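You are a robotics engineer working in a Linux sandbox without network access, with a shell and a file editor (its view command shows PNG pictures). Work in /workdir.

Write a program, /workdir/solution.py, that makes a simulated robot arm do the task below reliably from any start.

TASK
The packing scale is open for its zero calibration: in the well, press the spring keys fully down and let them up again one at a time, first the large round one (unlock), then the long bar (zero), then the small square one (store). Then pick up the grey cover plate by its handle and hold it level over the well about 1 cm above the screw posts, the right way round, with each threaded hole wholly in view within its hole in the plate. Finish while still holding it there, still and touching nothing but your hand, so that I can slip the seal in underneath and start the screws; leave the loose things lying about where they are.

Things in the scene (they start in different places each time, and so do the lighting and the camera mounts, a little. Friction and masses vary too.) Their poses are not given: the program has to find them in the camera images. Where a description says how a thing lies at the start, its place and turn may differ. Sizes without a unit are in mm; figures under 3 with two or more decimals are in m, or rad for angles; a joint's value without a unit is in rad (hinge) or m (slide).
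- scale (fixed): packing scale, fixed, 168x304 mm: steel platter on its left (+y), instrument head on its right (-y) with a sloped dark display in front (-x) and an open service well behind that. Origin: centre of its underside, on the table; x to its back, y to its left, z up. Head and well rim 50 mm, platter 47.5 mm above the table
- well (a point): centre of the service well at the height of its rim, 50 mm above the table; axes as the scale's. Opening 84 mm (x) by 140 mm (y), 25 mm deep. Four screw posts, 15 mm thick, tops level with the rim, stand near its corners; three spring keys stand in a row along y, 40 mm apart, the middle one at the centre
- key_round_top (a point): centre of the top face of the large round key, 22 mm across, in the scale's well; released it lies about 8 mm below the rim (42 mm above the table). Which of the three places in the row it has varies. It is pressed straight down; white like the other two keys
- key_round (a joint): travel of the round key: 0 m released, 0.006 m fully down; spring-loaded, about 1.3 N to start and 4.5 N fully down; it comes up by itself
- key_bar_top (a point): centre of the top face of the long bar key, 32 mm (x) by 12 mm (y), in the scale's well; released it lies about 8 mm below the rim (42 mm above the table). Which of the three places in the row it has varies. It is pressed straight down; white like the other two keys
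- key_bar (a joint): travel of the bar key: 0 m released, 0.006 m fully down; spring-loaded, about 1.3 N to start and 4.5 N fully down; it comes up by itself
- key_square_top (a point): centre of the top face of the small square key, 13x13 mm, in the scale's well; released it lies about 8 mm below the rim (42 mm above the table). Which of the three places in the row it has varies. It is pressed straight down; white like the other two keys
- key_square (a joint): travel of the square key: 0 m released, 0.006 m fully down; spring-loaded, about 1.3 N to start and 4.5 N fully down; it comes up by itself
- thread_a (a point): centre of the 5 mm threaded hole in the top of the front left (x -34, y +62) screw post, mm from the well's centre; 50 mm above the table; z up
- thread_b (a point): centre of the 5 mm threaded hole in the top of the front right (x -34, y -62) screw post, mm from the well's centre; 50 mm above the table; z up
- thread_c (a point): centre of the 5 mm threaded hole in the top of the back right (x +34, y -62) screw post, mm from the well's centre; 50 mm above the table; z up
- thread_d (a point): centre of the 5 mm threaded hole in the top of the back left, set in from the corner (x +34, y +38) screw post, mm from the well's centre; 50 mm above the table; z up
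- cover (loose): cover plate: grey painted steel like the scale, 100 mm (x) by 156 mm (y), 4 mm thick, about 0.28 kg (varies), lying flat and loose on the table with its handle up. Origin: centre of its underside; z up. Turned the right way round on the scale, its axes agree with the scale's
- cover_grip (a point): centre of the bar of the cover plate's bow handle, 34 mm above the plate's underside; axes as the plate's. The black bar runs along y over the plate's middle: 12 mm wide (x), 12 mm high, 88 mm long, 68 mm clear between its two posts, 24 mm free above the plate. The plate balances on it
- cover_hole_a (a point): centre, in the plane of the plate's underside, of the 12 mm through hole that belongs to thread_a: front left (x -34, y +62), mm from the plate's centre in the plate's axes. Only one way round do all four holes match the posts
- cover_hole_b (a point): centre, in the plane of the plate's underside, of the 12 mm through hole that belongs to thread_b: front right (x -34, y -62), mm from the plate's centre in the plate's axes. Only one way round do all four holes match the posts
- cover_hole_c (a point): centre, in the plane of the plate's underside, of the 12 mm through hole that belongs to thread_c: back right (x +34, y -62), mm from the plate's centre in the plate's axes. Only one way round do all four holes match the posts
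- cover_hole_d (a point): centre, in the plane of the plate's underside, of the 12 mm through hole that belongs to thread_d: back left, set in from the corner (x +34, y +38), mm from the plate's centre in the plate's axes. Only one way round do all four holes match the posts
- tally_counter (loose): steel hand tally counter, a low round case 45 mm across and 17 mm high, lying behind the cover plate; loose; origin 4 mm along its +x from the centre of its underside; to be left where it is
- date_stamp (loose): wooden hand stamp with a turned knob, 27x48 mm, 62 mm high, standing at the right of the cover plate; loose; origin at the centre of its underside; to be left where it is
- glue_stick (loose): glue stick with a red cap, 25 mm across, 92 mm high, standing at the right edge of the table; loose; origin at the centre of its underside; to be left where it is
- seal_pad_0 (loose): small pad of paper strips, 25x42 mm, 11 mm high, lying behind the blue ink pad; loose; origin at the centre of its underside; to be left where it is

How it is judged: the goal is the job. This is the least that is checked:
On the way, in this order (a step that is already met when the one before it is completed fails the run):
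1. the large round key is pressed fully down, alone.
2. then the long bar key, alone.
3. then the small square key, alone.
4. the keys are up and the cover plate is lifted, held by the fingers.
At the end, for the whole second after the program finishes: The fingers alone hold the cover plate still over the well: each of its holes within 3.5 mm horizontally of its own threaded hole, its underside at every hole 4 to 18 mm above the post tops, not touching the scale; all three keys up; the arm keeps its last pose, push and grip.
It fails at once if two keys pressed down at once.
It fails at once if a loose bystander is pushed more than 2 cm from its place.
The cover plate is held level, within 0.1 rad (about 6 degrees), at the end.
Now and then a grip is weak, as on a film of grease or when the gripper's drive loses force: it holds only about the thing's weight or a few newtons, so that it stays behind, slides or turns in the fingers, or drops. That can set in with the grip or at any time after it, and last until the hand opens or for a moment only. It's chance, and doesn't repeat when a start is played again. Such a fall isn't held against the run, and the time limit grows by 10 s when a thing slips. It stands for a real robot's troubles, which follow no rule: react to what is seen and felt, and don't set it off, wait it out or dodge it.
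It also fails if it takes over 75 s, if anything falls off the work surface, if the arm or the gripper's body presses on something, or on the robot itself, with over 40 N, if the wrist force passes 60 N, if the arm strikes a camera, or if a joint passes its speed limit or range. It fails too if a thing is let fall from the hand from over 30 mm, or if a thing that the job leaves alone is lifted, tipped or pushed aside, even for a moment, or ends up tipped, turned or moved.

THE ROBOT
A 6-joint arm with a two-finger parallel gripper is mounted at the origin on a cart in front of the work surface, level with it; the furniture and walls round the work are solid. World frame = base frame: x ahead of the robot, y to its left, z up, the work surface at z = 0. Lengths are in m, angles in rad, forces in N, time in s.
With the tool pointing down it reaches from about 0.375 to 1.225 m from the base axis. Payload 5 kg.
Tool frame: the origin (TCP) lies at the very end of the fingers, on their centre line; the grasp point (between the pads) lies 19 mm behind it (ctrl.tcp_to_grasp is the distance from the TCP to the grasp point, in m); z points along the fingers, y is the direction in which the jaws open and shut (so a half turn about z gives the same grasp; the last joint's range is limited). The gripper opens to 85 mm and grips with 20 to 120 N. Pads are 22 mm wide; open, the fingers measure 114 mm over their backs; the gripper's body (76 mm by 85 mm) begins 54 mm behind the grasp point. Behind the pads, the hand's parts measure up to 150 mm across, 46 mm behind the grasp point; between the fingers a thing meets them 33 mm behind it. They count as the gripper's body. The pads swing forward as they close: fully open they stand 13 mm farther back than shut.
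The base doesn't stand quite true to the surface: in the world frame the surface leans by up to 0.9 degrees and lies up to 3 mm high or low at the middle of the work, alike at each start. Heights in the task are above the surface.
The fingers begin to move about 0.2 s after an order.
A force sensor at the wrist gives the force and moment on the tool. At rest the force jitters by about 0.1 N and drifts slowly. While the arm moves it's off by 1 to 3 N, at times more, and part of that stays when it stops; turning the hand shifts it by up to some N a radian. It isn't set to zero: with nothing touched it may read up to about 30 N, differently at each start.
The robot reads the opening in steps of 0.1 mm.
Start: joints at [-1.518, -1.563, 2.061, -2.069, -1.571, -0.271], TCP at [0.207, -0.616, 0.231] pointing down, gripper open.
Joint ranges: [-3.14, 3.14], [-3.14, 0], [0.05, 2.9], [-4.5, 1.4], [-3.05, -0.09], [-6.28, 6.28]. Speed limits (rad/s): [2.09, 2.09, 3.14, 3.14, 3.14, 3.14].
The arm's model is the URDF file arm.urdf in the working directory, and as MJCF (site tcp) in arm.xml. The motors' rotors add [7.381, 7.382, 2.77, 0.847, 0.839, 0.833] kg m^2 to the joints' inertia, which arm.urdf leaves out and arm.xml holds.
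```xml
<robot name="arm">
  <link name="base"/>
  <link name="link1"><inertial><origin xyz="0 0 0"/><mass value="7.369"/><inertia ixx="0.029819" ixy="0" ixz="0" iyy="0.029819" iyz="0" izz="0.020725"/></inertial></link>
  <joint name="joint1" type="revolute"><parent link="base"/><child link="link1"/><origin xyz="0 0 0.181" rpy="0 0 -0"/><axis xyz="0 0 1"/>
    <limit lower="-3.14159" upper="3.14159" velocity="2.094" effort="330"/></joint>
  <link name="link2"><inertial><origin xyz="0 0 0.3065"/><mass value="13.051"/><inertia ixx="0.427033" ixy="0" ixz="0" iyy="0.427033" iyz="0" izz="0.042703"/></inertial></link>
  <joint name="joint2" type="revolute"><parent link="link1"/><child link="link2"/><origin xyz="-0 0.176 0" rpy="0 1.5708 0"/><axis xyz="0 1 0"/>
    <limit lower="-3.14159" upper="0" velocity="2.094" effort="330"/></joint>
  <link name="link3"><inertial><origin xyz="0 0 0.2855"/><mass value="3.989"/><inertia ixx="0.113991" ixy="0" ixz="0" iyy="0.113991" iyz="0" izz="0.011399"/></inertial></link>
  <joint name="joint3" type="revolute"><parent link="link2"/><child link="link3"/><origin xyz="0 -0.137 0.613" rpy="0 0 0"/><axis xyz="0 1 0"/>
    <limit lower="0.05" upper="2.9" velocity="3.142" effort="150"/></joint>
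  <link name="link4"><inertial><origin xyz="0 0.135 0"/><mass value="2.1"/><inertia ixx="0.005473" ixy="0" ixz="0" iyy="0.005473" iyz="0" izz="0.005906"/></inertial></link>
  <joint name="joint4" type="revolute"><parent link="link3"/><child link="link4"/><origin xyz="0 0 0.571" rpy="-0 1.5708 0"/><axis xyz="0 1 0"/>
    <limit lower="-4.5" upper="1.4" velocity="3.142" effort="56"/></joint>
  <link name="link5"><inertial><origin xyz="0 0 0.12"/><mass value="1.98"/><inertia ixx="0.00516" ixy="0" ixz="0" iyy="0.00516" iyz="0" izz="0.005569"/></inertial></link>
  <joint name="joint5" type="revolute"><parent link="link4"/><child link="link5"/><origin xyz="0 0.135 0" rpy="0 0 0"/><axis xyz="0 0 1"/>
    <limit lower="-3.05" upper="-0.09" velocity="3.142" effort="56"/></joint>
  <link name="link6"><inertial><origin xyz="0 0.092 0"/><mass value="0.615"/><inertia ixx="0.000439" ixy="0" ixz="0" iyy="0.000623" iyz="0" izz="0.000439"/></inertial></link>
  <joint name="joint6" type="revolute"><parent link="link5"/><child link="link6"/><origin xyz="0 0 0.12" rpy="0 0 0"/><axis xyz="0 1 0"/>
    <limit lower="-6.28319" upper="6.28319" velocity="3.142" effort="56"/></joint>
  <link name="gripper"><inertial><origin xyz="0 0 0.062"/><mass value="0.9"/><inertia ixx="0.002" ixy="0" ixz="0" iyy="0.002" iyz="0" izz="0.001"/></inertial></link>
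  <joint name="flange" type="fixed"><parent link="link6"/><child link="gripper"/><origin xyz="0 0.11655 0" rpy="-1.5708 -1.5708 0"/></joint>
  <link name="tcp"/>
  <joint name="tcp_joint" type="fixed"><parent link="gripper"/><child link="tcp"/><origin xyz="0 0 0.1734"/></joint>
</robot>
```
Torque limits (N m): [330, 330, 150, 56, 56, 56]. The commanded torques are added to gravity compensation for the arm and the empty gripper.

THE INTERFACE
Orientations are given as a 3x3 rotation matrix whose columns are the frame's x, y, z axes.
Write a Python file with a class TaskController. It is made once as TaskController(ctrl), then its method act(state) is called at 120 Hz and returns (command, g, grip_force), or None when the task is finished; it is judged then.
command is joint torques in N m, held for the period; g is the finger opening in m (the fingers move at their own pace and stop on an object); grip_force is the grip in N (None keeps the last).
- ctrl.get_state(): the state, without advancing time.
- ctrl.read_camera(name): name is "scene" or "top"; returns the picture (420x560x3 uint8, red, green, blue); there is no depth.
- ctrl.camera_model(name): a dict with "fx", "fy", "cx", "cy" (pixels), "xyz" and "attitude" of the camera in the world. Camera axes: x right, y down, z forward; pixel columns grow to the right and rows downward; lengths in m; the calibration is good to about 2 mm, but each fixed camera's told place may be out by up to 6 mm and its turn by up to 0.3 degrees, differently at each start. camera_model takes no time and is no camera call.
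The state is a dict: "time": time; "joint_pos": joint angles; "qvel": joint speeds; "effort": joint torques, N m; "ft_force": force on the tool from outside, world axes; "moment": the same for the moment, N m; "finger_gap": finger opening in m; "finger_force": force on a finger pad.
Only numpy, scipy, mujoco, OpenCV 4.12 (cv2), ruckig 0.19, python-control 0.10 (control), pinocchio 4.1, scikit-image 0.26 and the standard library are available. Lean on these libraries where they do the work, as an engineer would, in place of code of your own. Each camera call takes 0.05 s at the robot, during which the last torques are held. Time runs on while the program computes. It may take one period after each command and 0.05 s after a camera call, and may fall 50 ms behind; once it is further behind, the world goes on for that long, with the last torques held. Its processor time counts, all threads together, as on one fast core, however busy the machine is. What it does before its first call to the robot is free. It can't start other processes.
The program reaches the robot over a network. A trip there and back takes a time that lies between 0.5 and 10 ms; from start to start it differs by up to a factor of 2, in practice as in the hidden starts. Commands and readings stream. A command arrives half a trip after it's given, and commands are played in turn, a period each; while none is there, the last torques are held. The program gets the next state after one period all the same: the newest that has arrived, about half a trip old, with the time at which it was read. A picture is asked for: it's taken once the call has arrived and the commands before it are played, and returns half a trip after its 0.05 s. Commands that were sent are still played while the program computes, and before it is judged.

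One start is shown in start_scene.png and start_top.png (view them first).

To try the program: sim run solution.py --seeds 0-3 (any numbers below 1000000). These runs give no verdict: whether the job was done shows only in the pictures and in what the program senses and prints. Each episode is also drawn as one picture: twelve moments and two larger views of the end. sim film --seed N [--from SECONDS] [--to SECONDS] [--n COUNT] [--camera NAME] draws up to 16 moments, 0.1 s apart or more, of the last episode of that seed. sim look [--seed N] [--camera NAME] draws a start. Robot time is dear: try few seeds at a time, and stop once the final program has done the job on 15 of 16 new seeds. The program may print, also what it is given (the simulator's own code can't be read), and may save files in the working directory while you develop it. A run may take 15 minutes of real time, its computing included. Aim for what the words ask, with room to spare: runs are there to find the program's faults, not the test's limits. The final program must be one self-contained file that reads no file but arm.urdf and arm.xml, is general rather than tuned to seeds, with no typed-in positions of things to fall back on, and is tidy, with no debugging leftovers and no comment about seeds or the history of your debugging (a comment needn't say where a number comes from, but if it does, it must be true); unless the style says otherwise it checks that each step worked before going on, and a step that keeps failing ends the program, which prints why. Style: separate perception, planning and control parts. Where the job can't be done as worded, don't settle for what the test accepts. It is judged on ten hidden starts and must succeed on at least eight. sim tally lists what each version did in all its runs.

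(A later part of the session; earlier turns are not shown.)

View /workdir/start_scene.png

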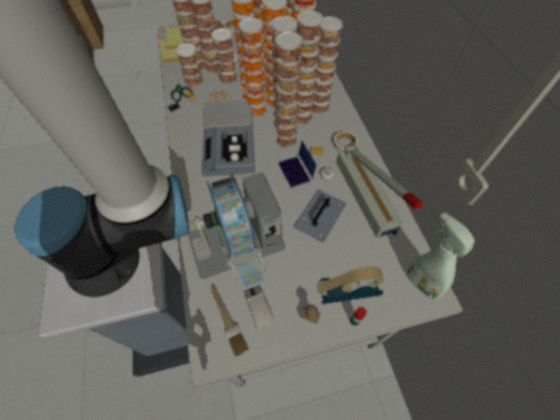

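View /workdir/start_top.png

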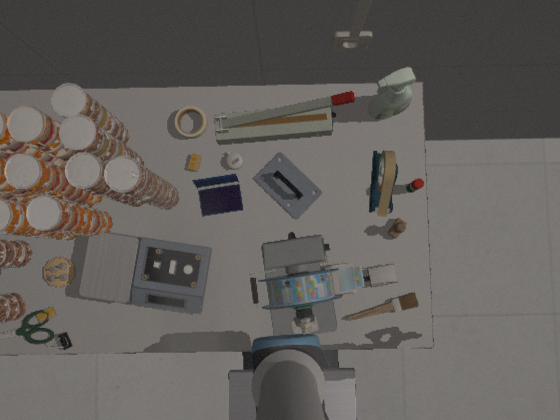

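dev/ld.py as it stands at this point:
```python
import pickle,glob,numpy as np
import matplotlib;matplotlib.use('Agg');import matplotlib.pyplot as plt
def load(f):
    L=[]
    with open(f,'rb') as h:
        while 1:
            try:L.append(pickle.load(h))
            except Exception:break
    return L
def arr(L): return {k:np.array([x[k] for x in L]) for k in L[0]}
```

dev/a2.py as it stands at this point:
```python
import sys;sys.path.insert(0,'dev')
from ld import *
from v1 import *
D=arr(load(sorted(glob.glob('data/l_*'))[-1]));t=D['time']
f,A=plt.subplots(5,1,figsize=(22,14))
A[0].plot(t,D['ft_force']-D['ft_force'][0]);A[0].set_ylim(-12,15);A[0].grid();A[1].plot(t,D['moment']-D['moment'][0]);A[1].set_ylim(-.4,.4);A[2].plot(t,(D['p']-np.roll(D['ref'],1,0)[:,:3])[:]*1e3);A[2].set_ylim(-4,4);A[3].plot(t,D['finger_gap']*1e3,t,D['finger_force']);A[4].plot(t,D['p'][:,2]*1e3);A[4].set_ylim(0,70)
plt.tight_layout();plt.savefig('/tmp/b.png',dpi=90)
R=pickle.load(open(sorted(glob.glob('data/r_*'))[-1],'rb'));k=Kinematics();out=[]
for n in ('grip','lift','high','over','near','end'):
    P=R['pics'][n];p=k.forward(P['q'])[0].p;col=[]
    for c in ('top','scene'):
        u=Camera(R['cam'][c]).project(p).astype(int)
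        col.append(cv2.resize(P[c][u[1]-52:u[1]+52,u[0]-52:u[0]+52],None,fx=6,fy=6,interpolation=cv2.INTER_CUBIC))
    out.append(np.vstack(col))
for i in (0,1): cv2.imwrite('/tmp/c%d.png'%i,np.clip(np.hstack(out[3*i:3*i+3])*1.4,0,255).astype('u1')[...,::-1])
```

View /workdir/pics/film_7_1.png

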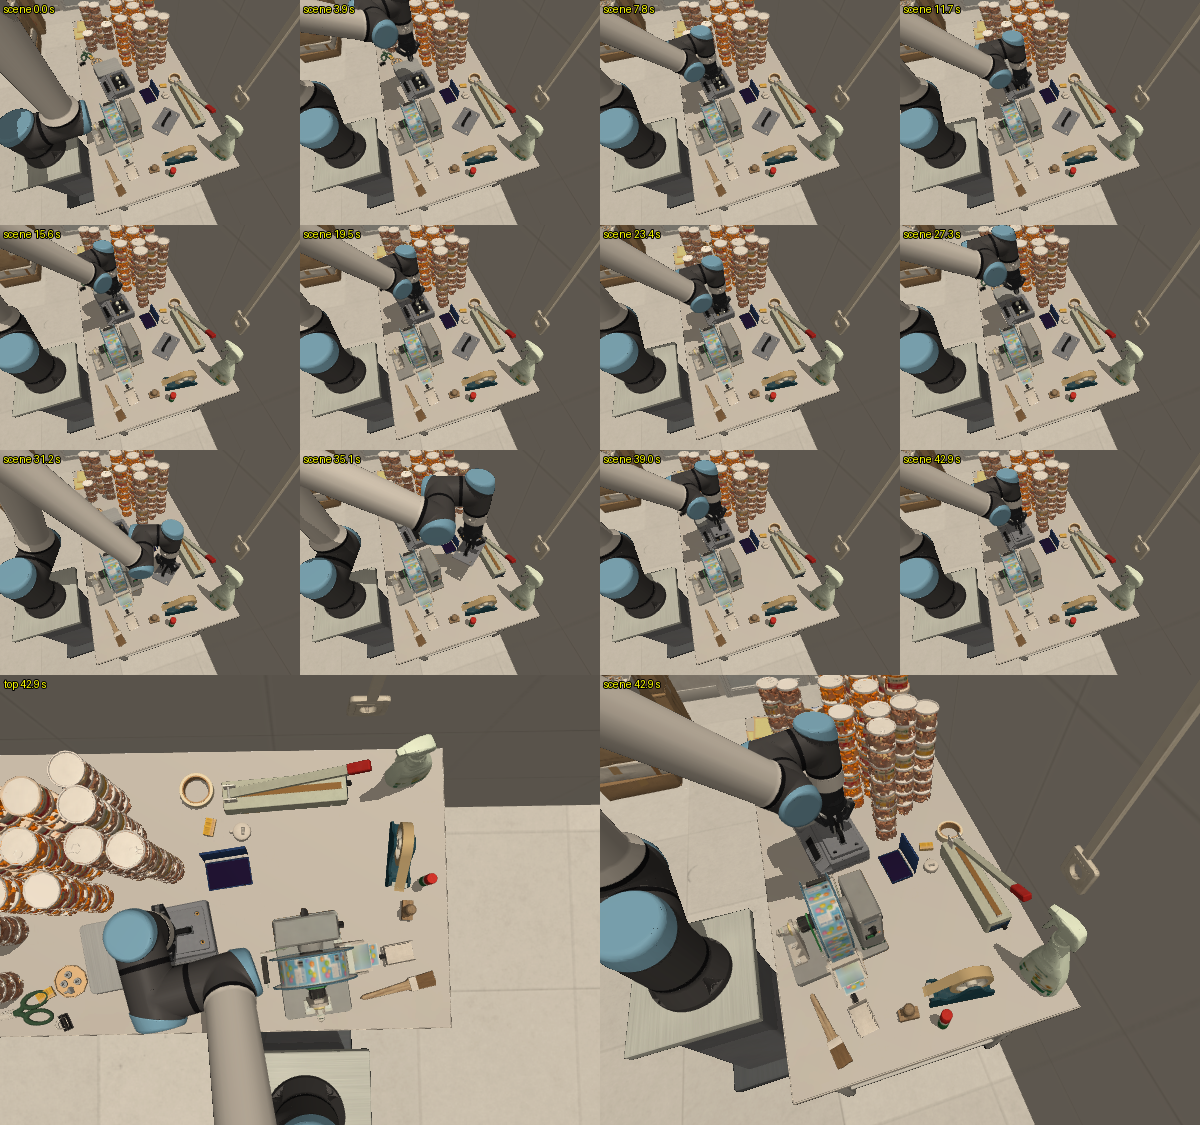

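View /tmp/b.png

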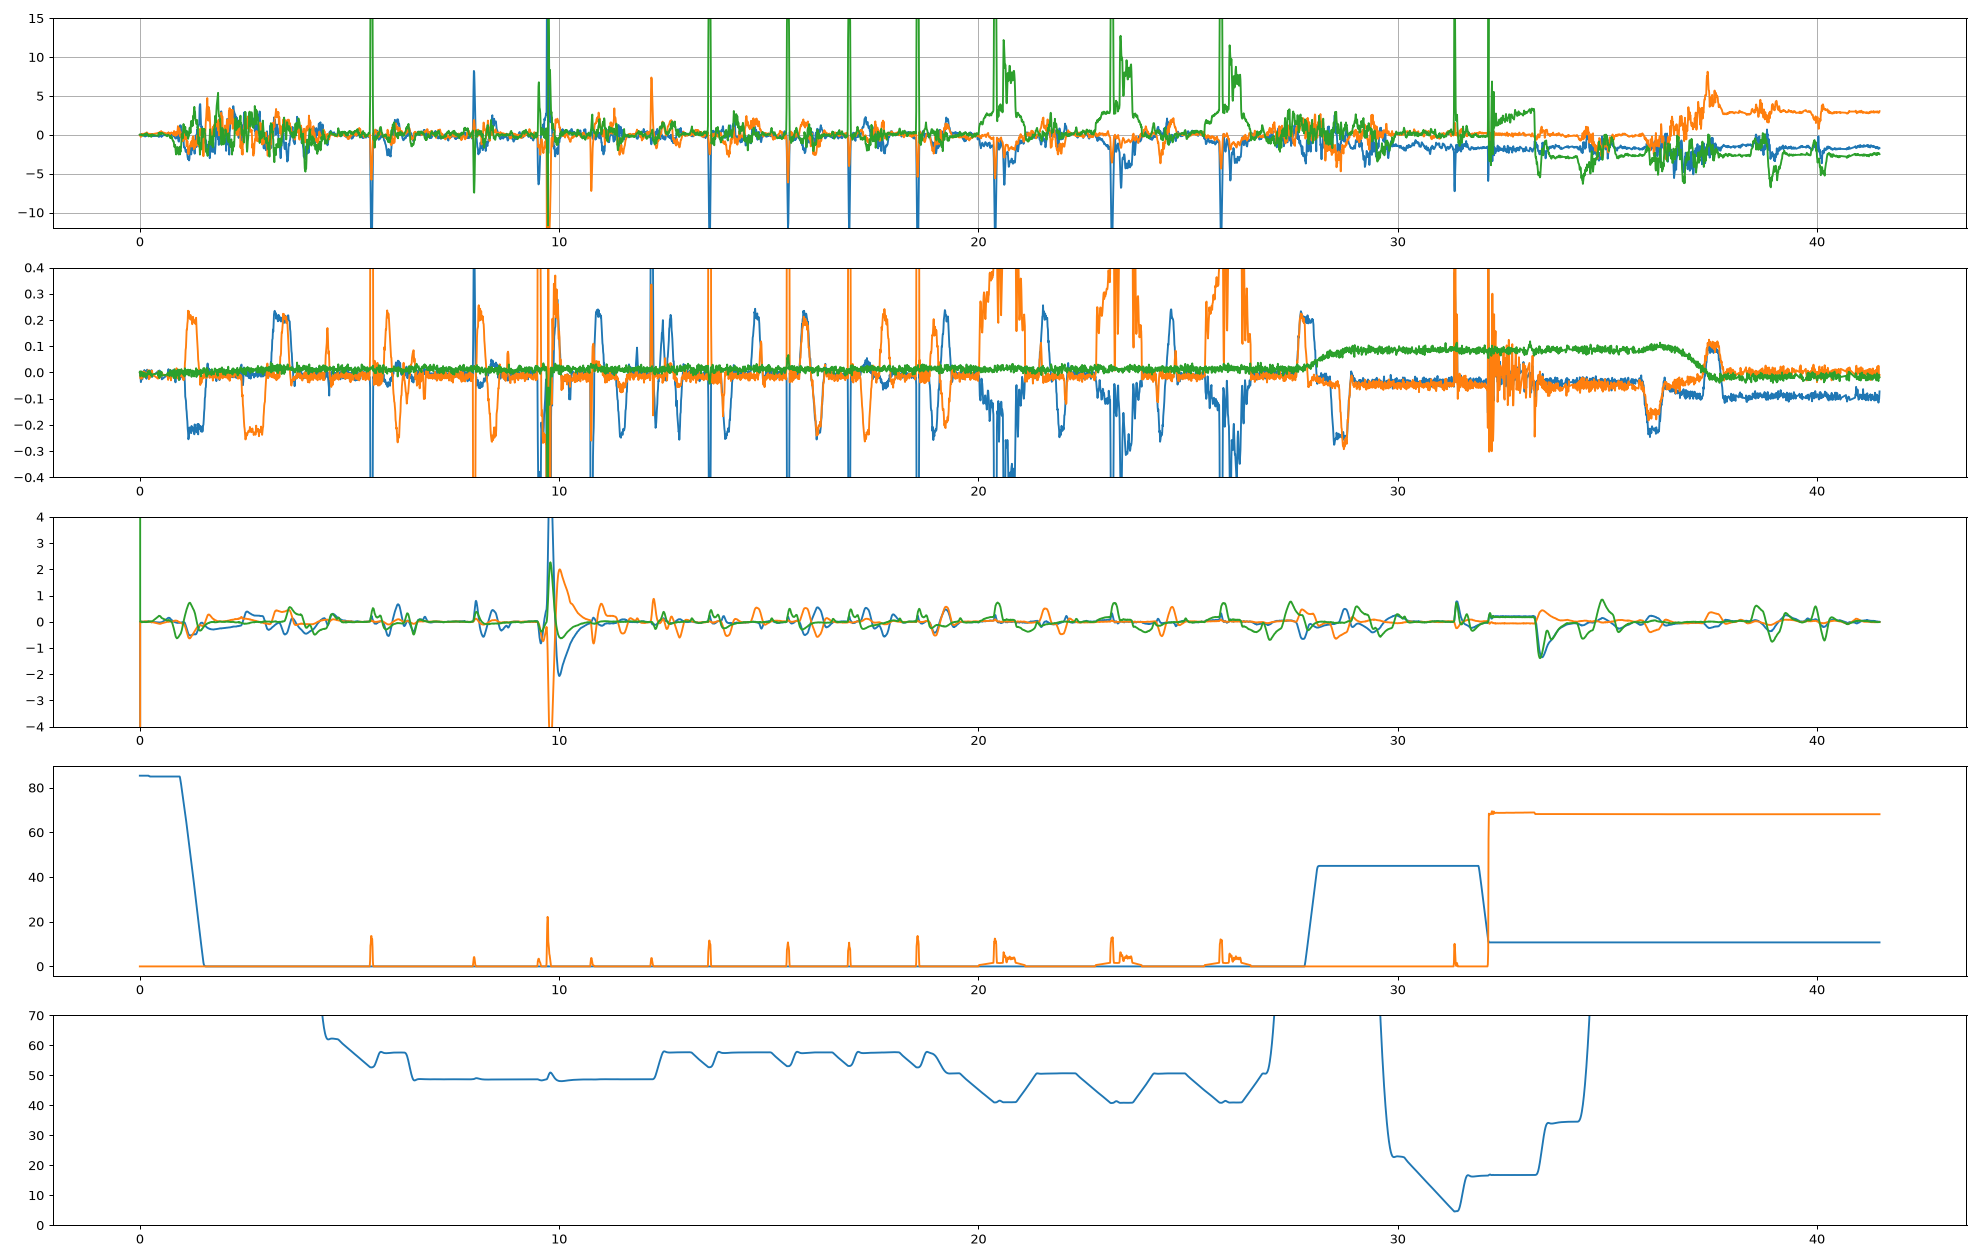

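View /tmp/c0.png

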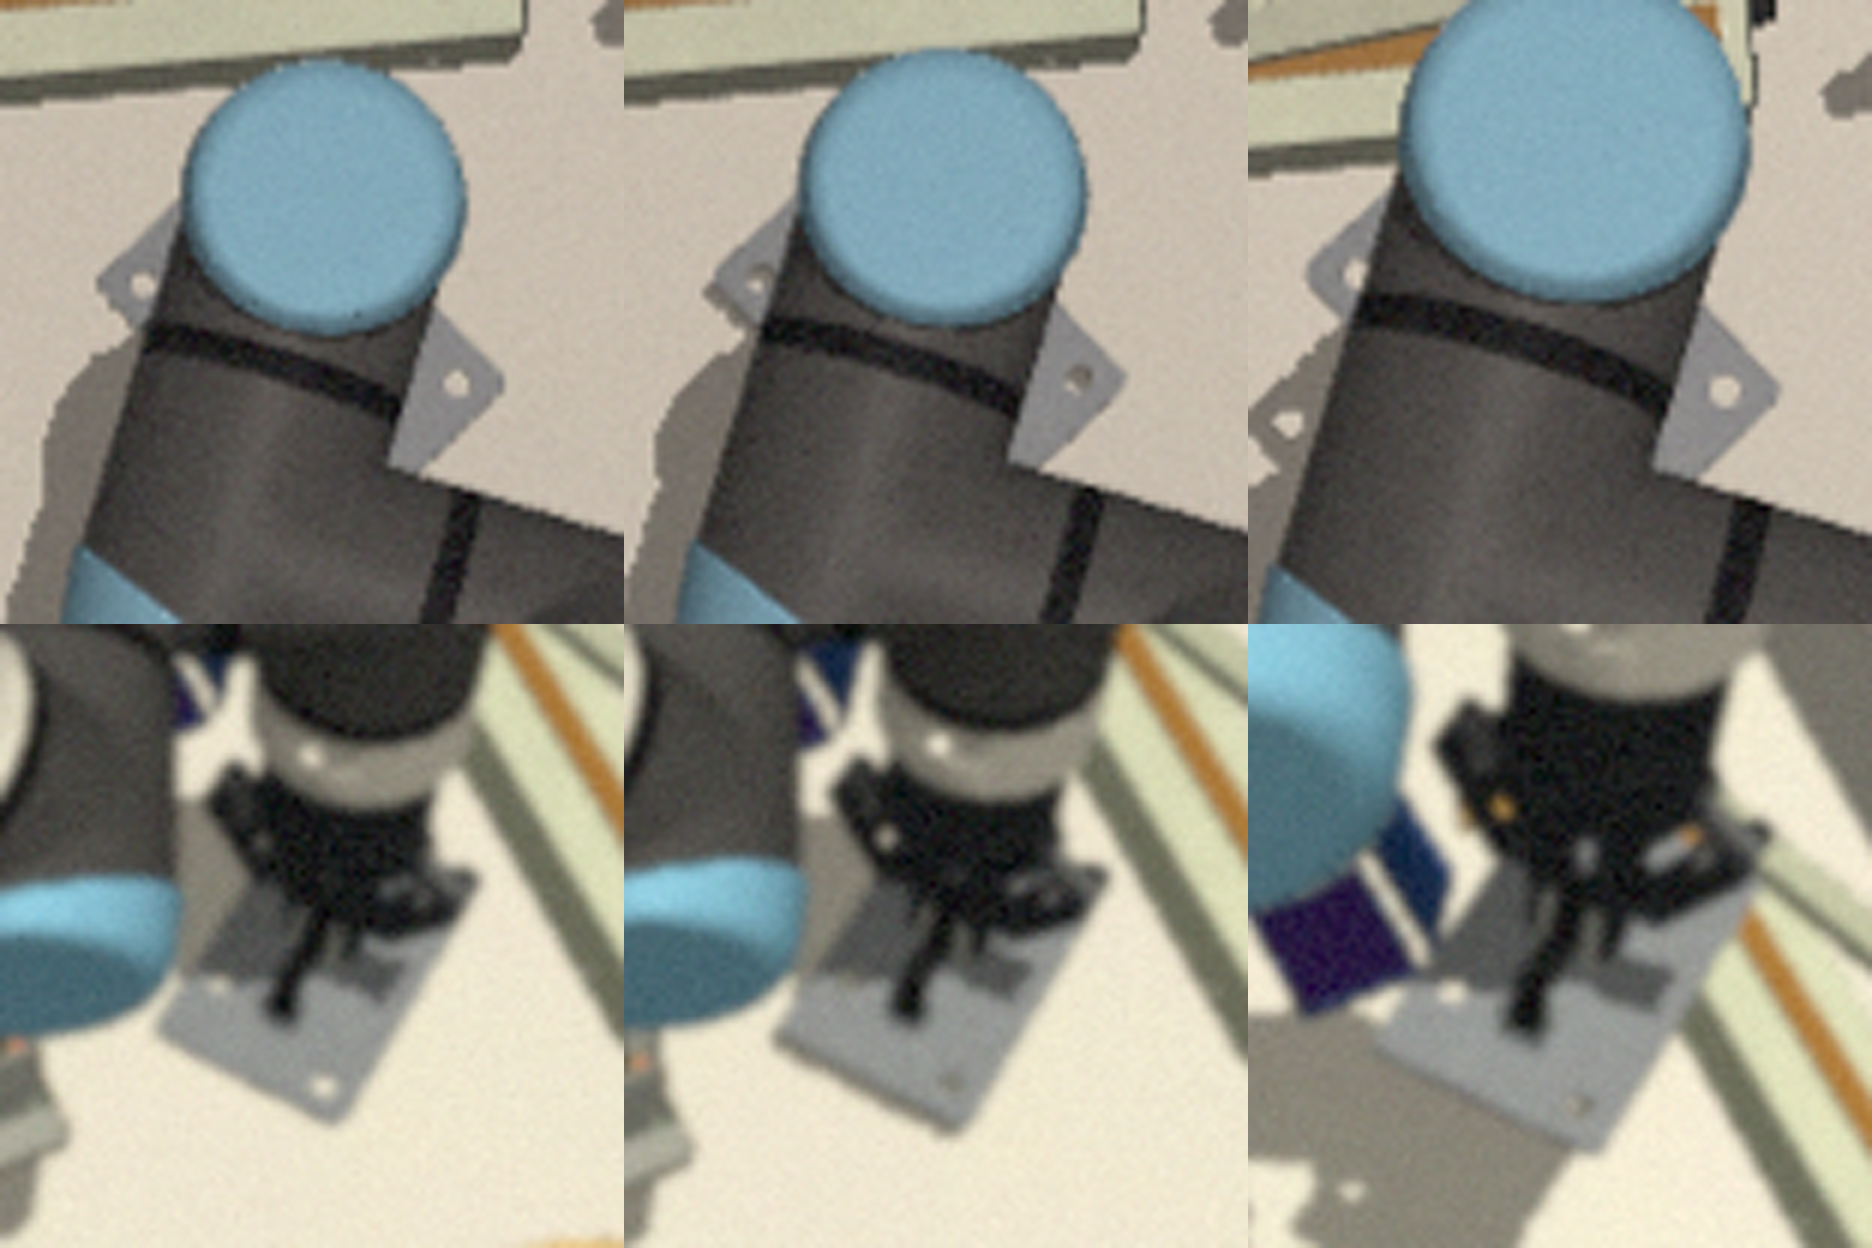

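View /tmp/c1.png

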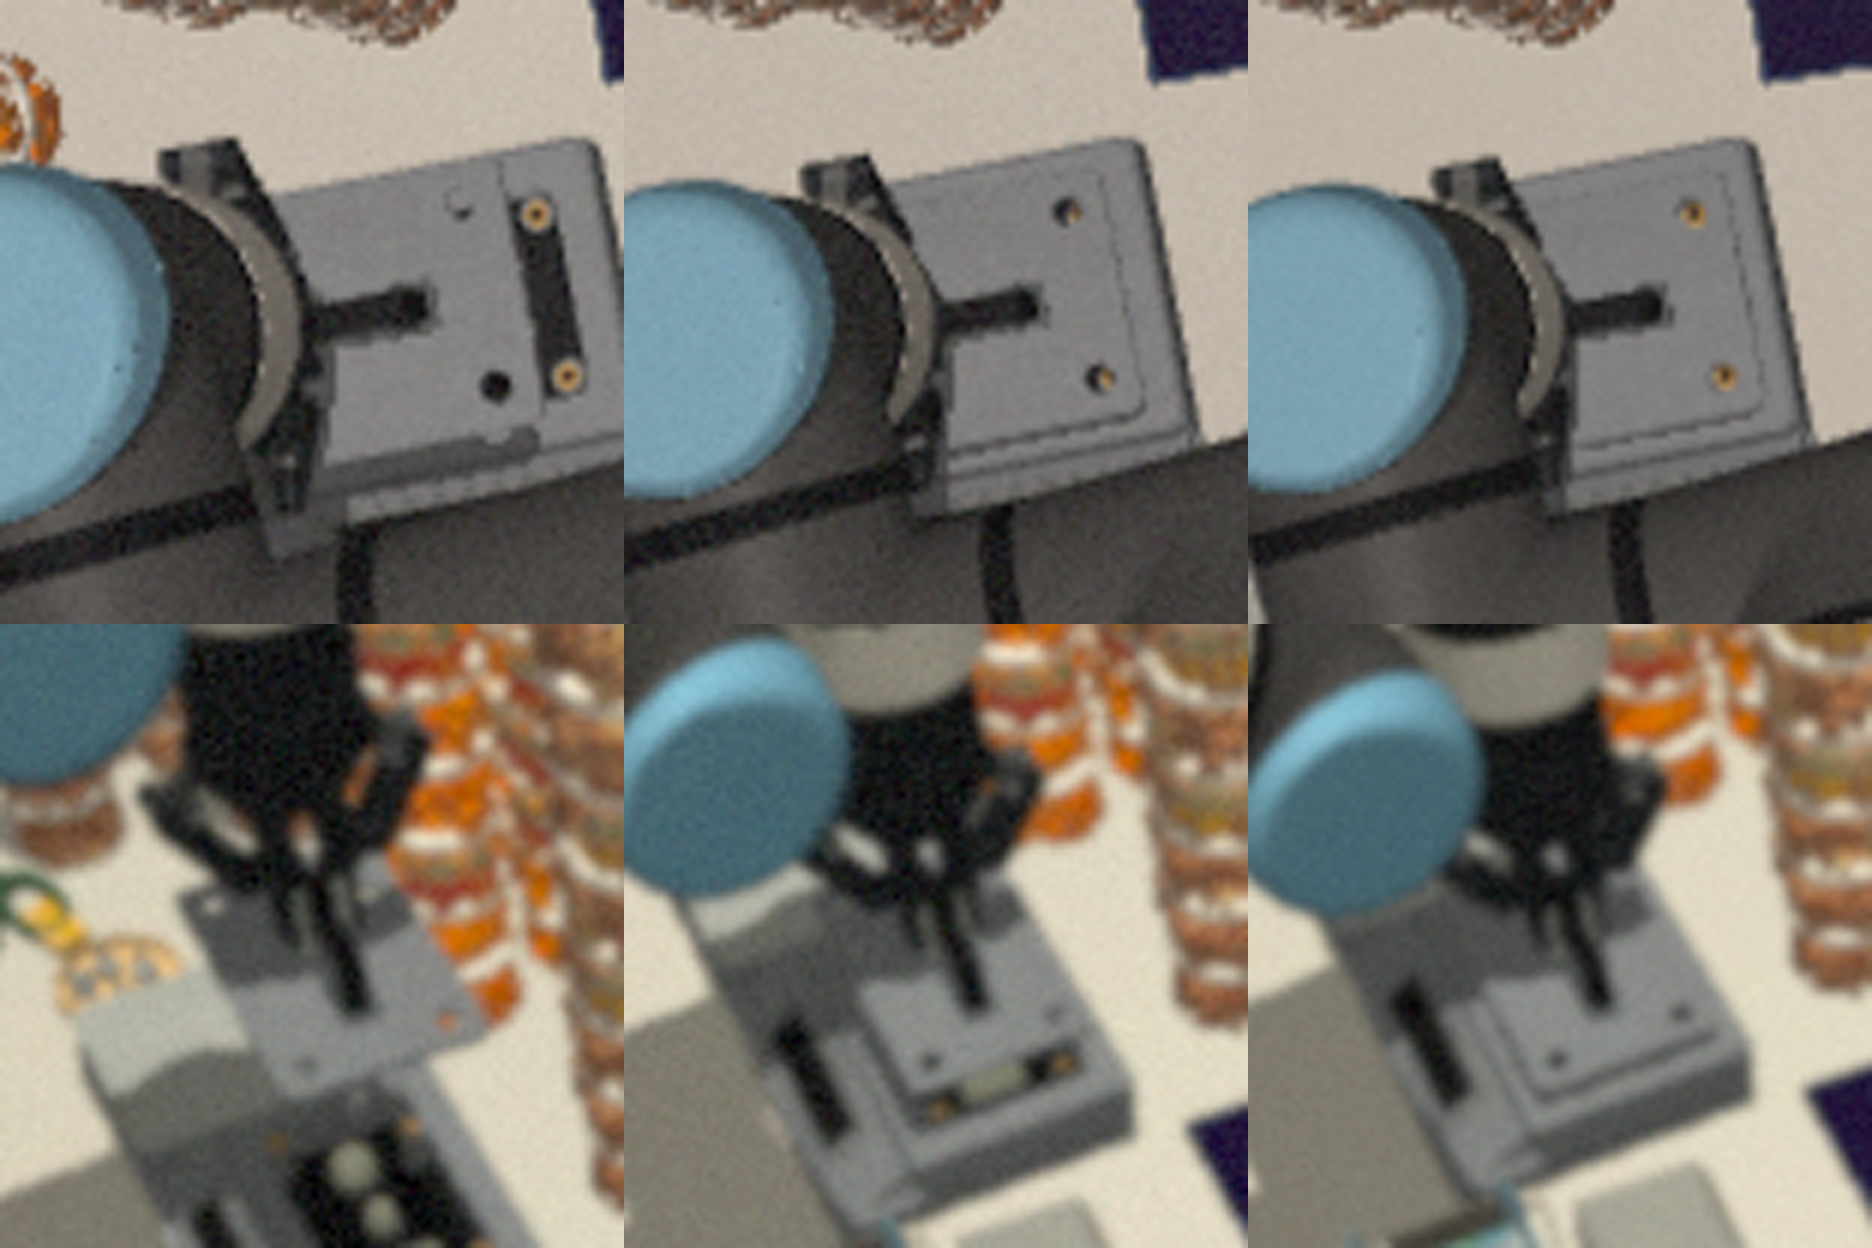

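```bash
cd /workdir; cat > dev/a3.py <<'E'
import sys;sys.path.insert(0,'dev')
from ld import *
D=arr(load(sorted(glob.glob('data/l_*'))[-1]));t=D['time']
f,A=plt.subplots(2,4,figsize=(22,12))
for i,(a,b) in enumerate([(19.5,21.4),(22.3,24.2),(24.9,26.8),(17.9,18.9)]):
    m=(t>a)&(t<b);F=D['ft_force'][m]-D['ft_force'][m][:8].mean(0)
    A[0,i].plot(D['p'][m,2]*1e3,F[:,2],'.-',D['p'][m,2]*1e3,D['finger_force'][m],'.-');A[0,i].set_ylim(-1,12);A[0,i].grid()
    A[1,i].plot(t[m],F,t[m],D['p'][m,2]*1e3-40);A[1,i].grid()
plt.tight_layout();plt.savefig('/tmp/b.png',dpi=90)
E
python dev/a3.py
```

View /tmp/b.png

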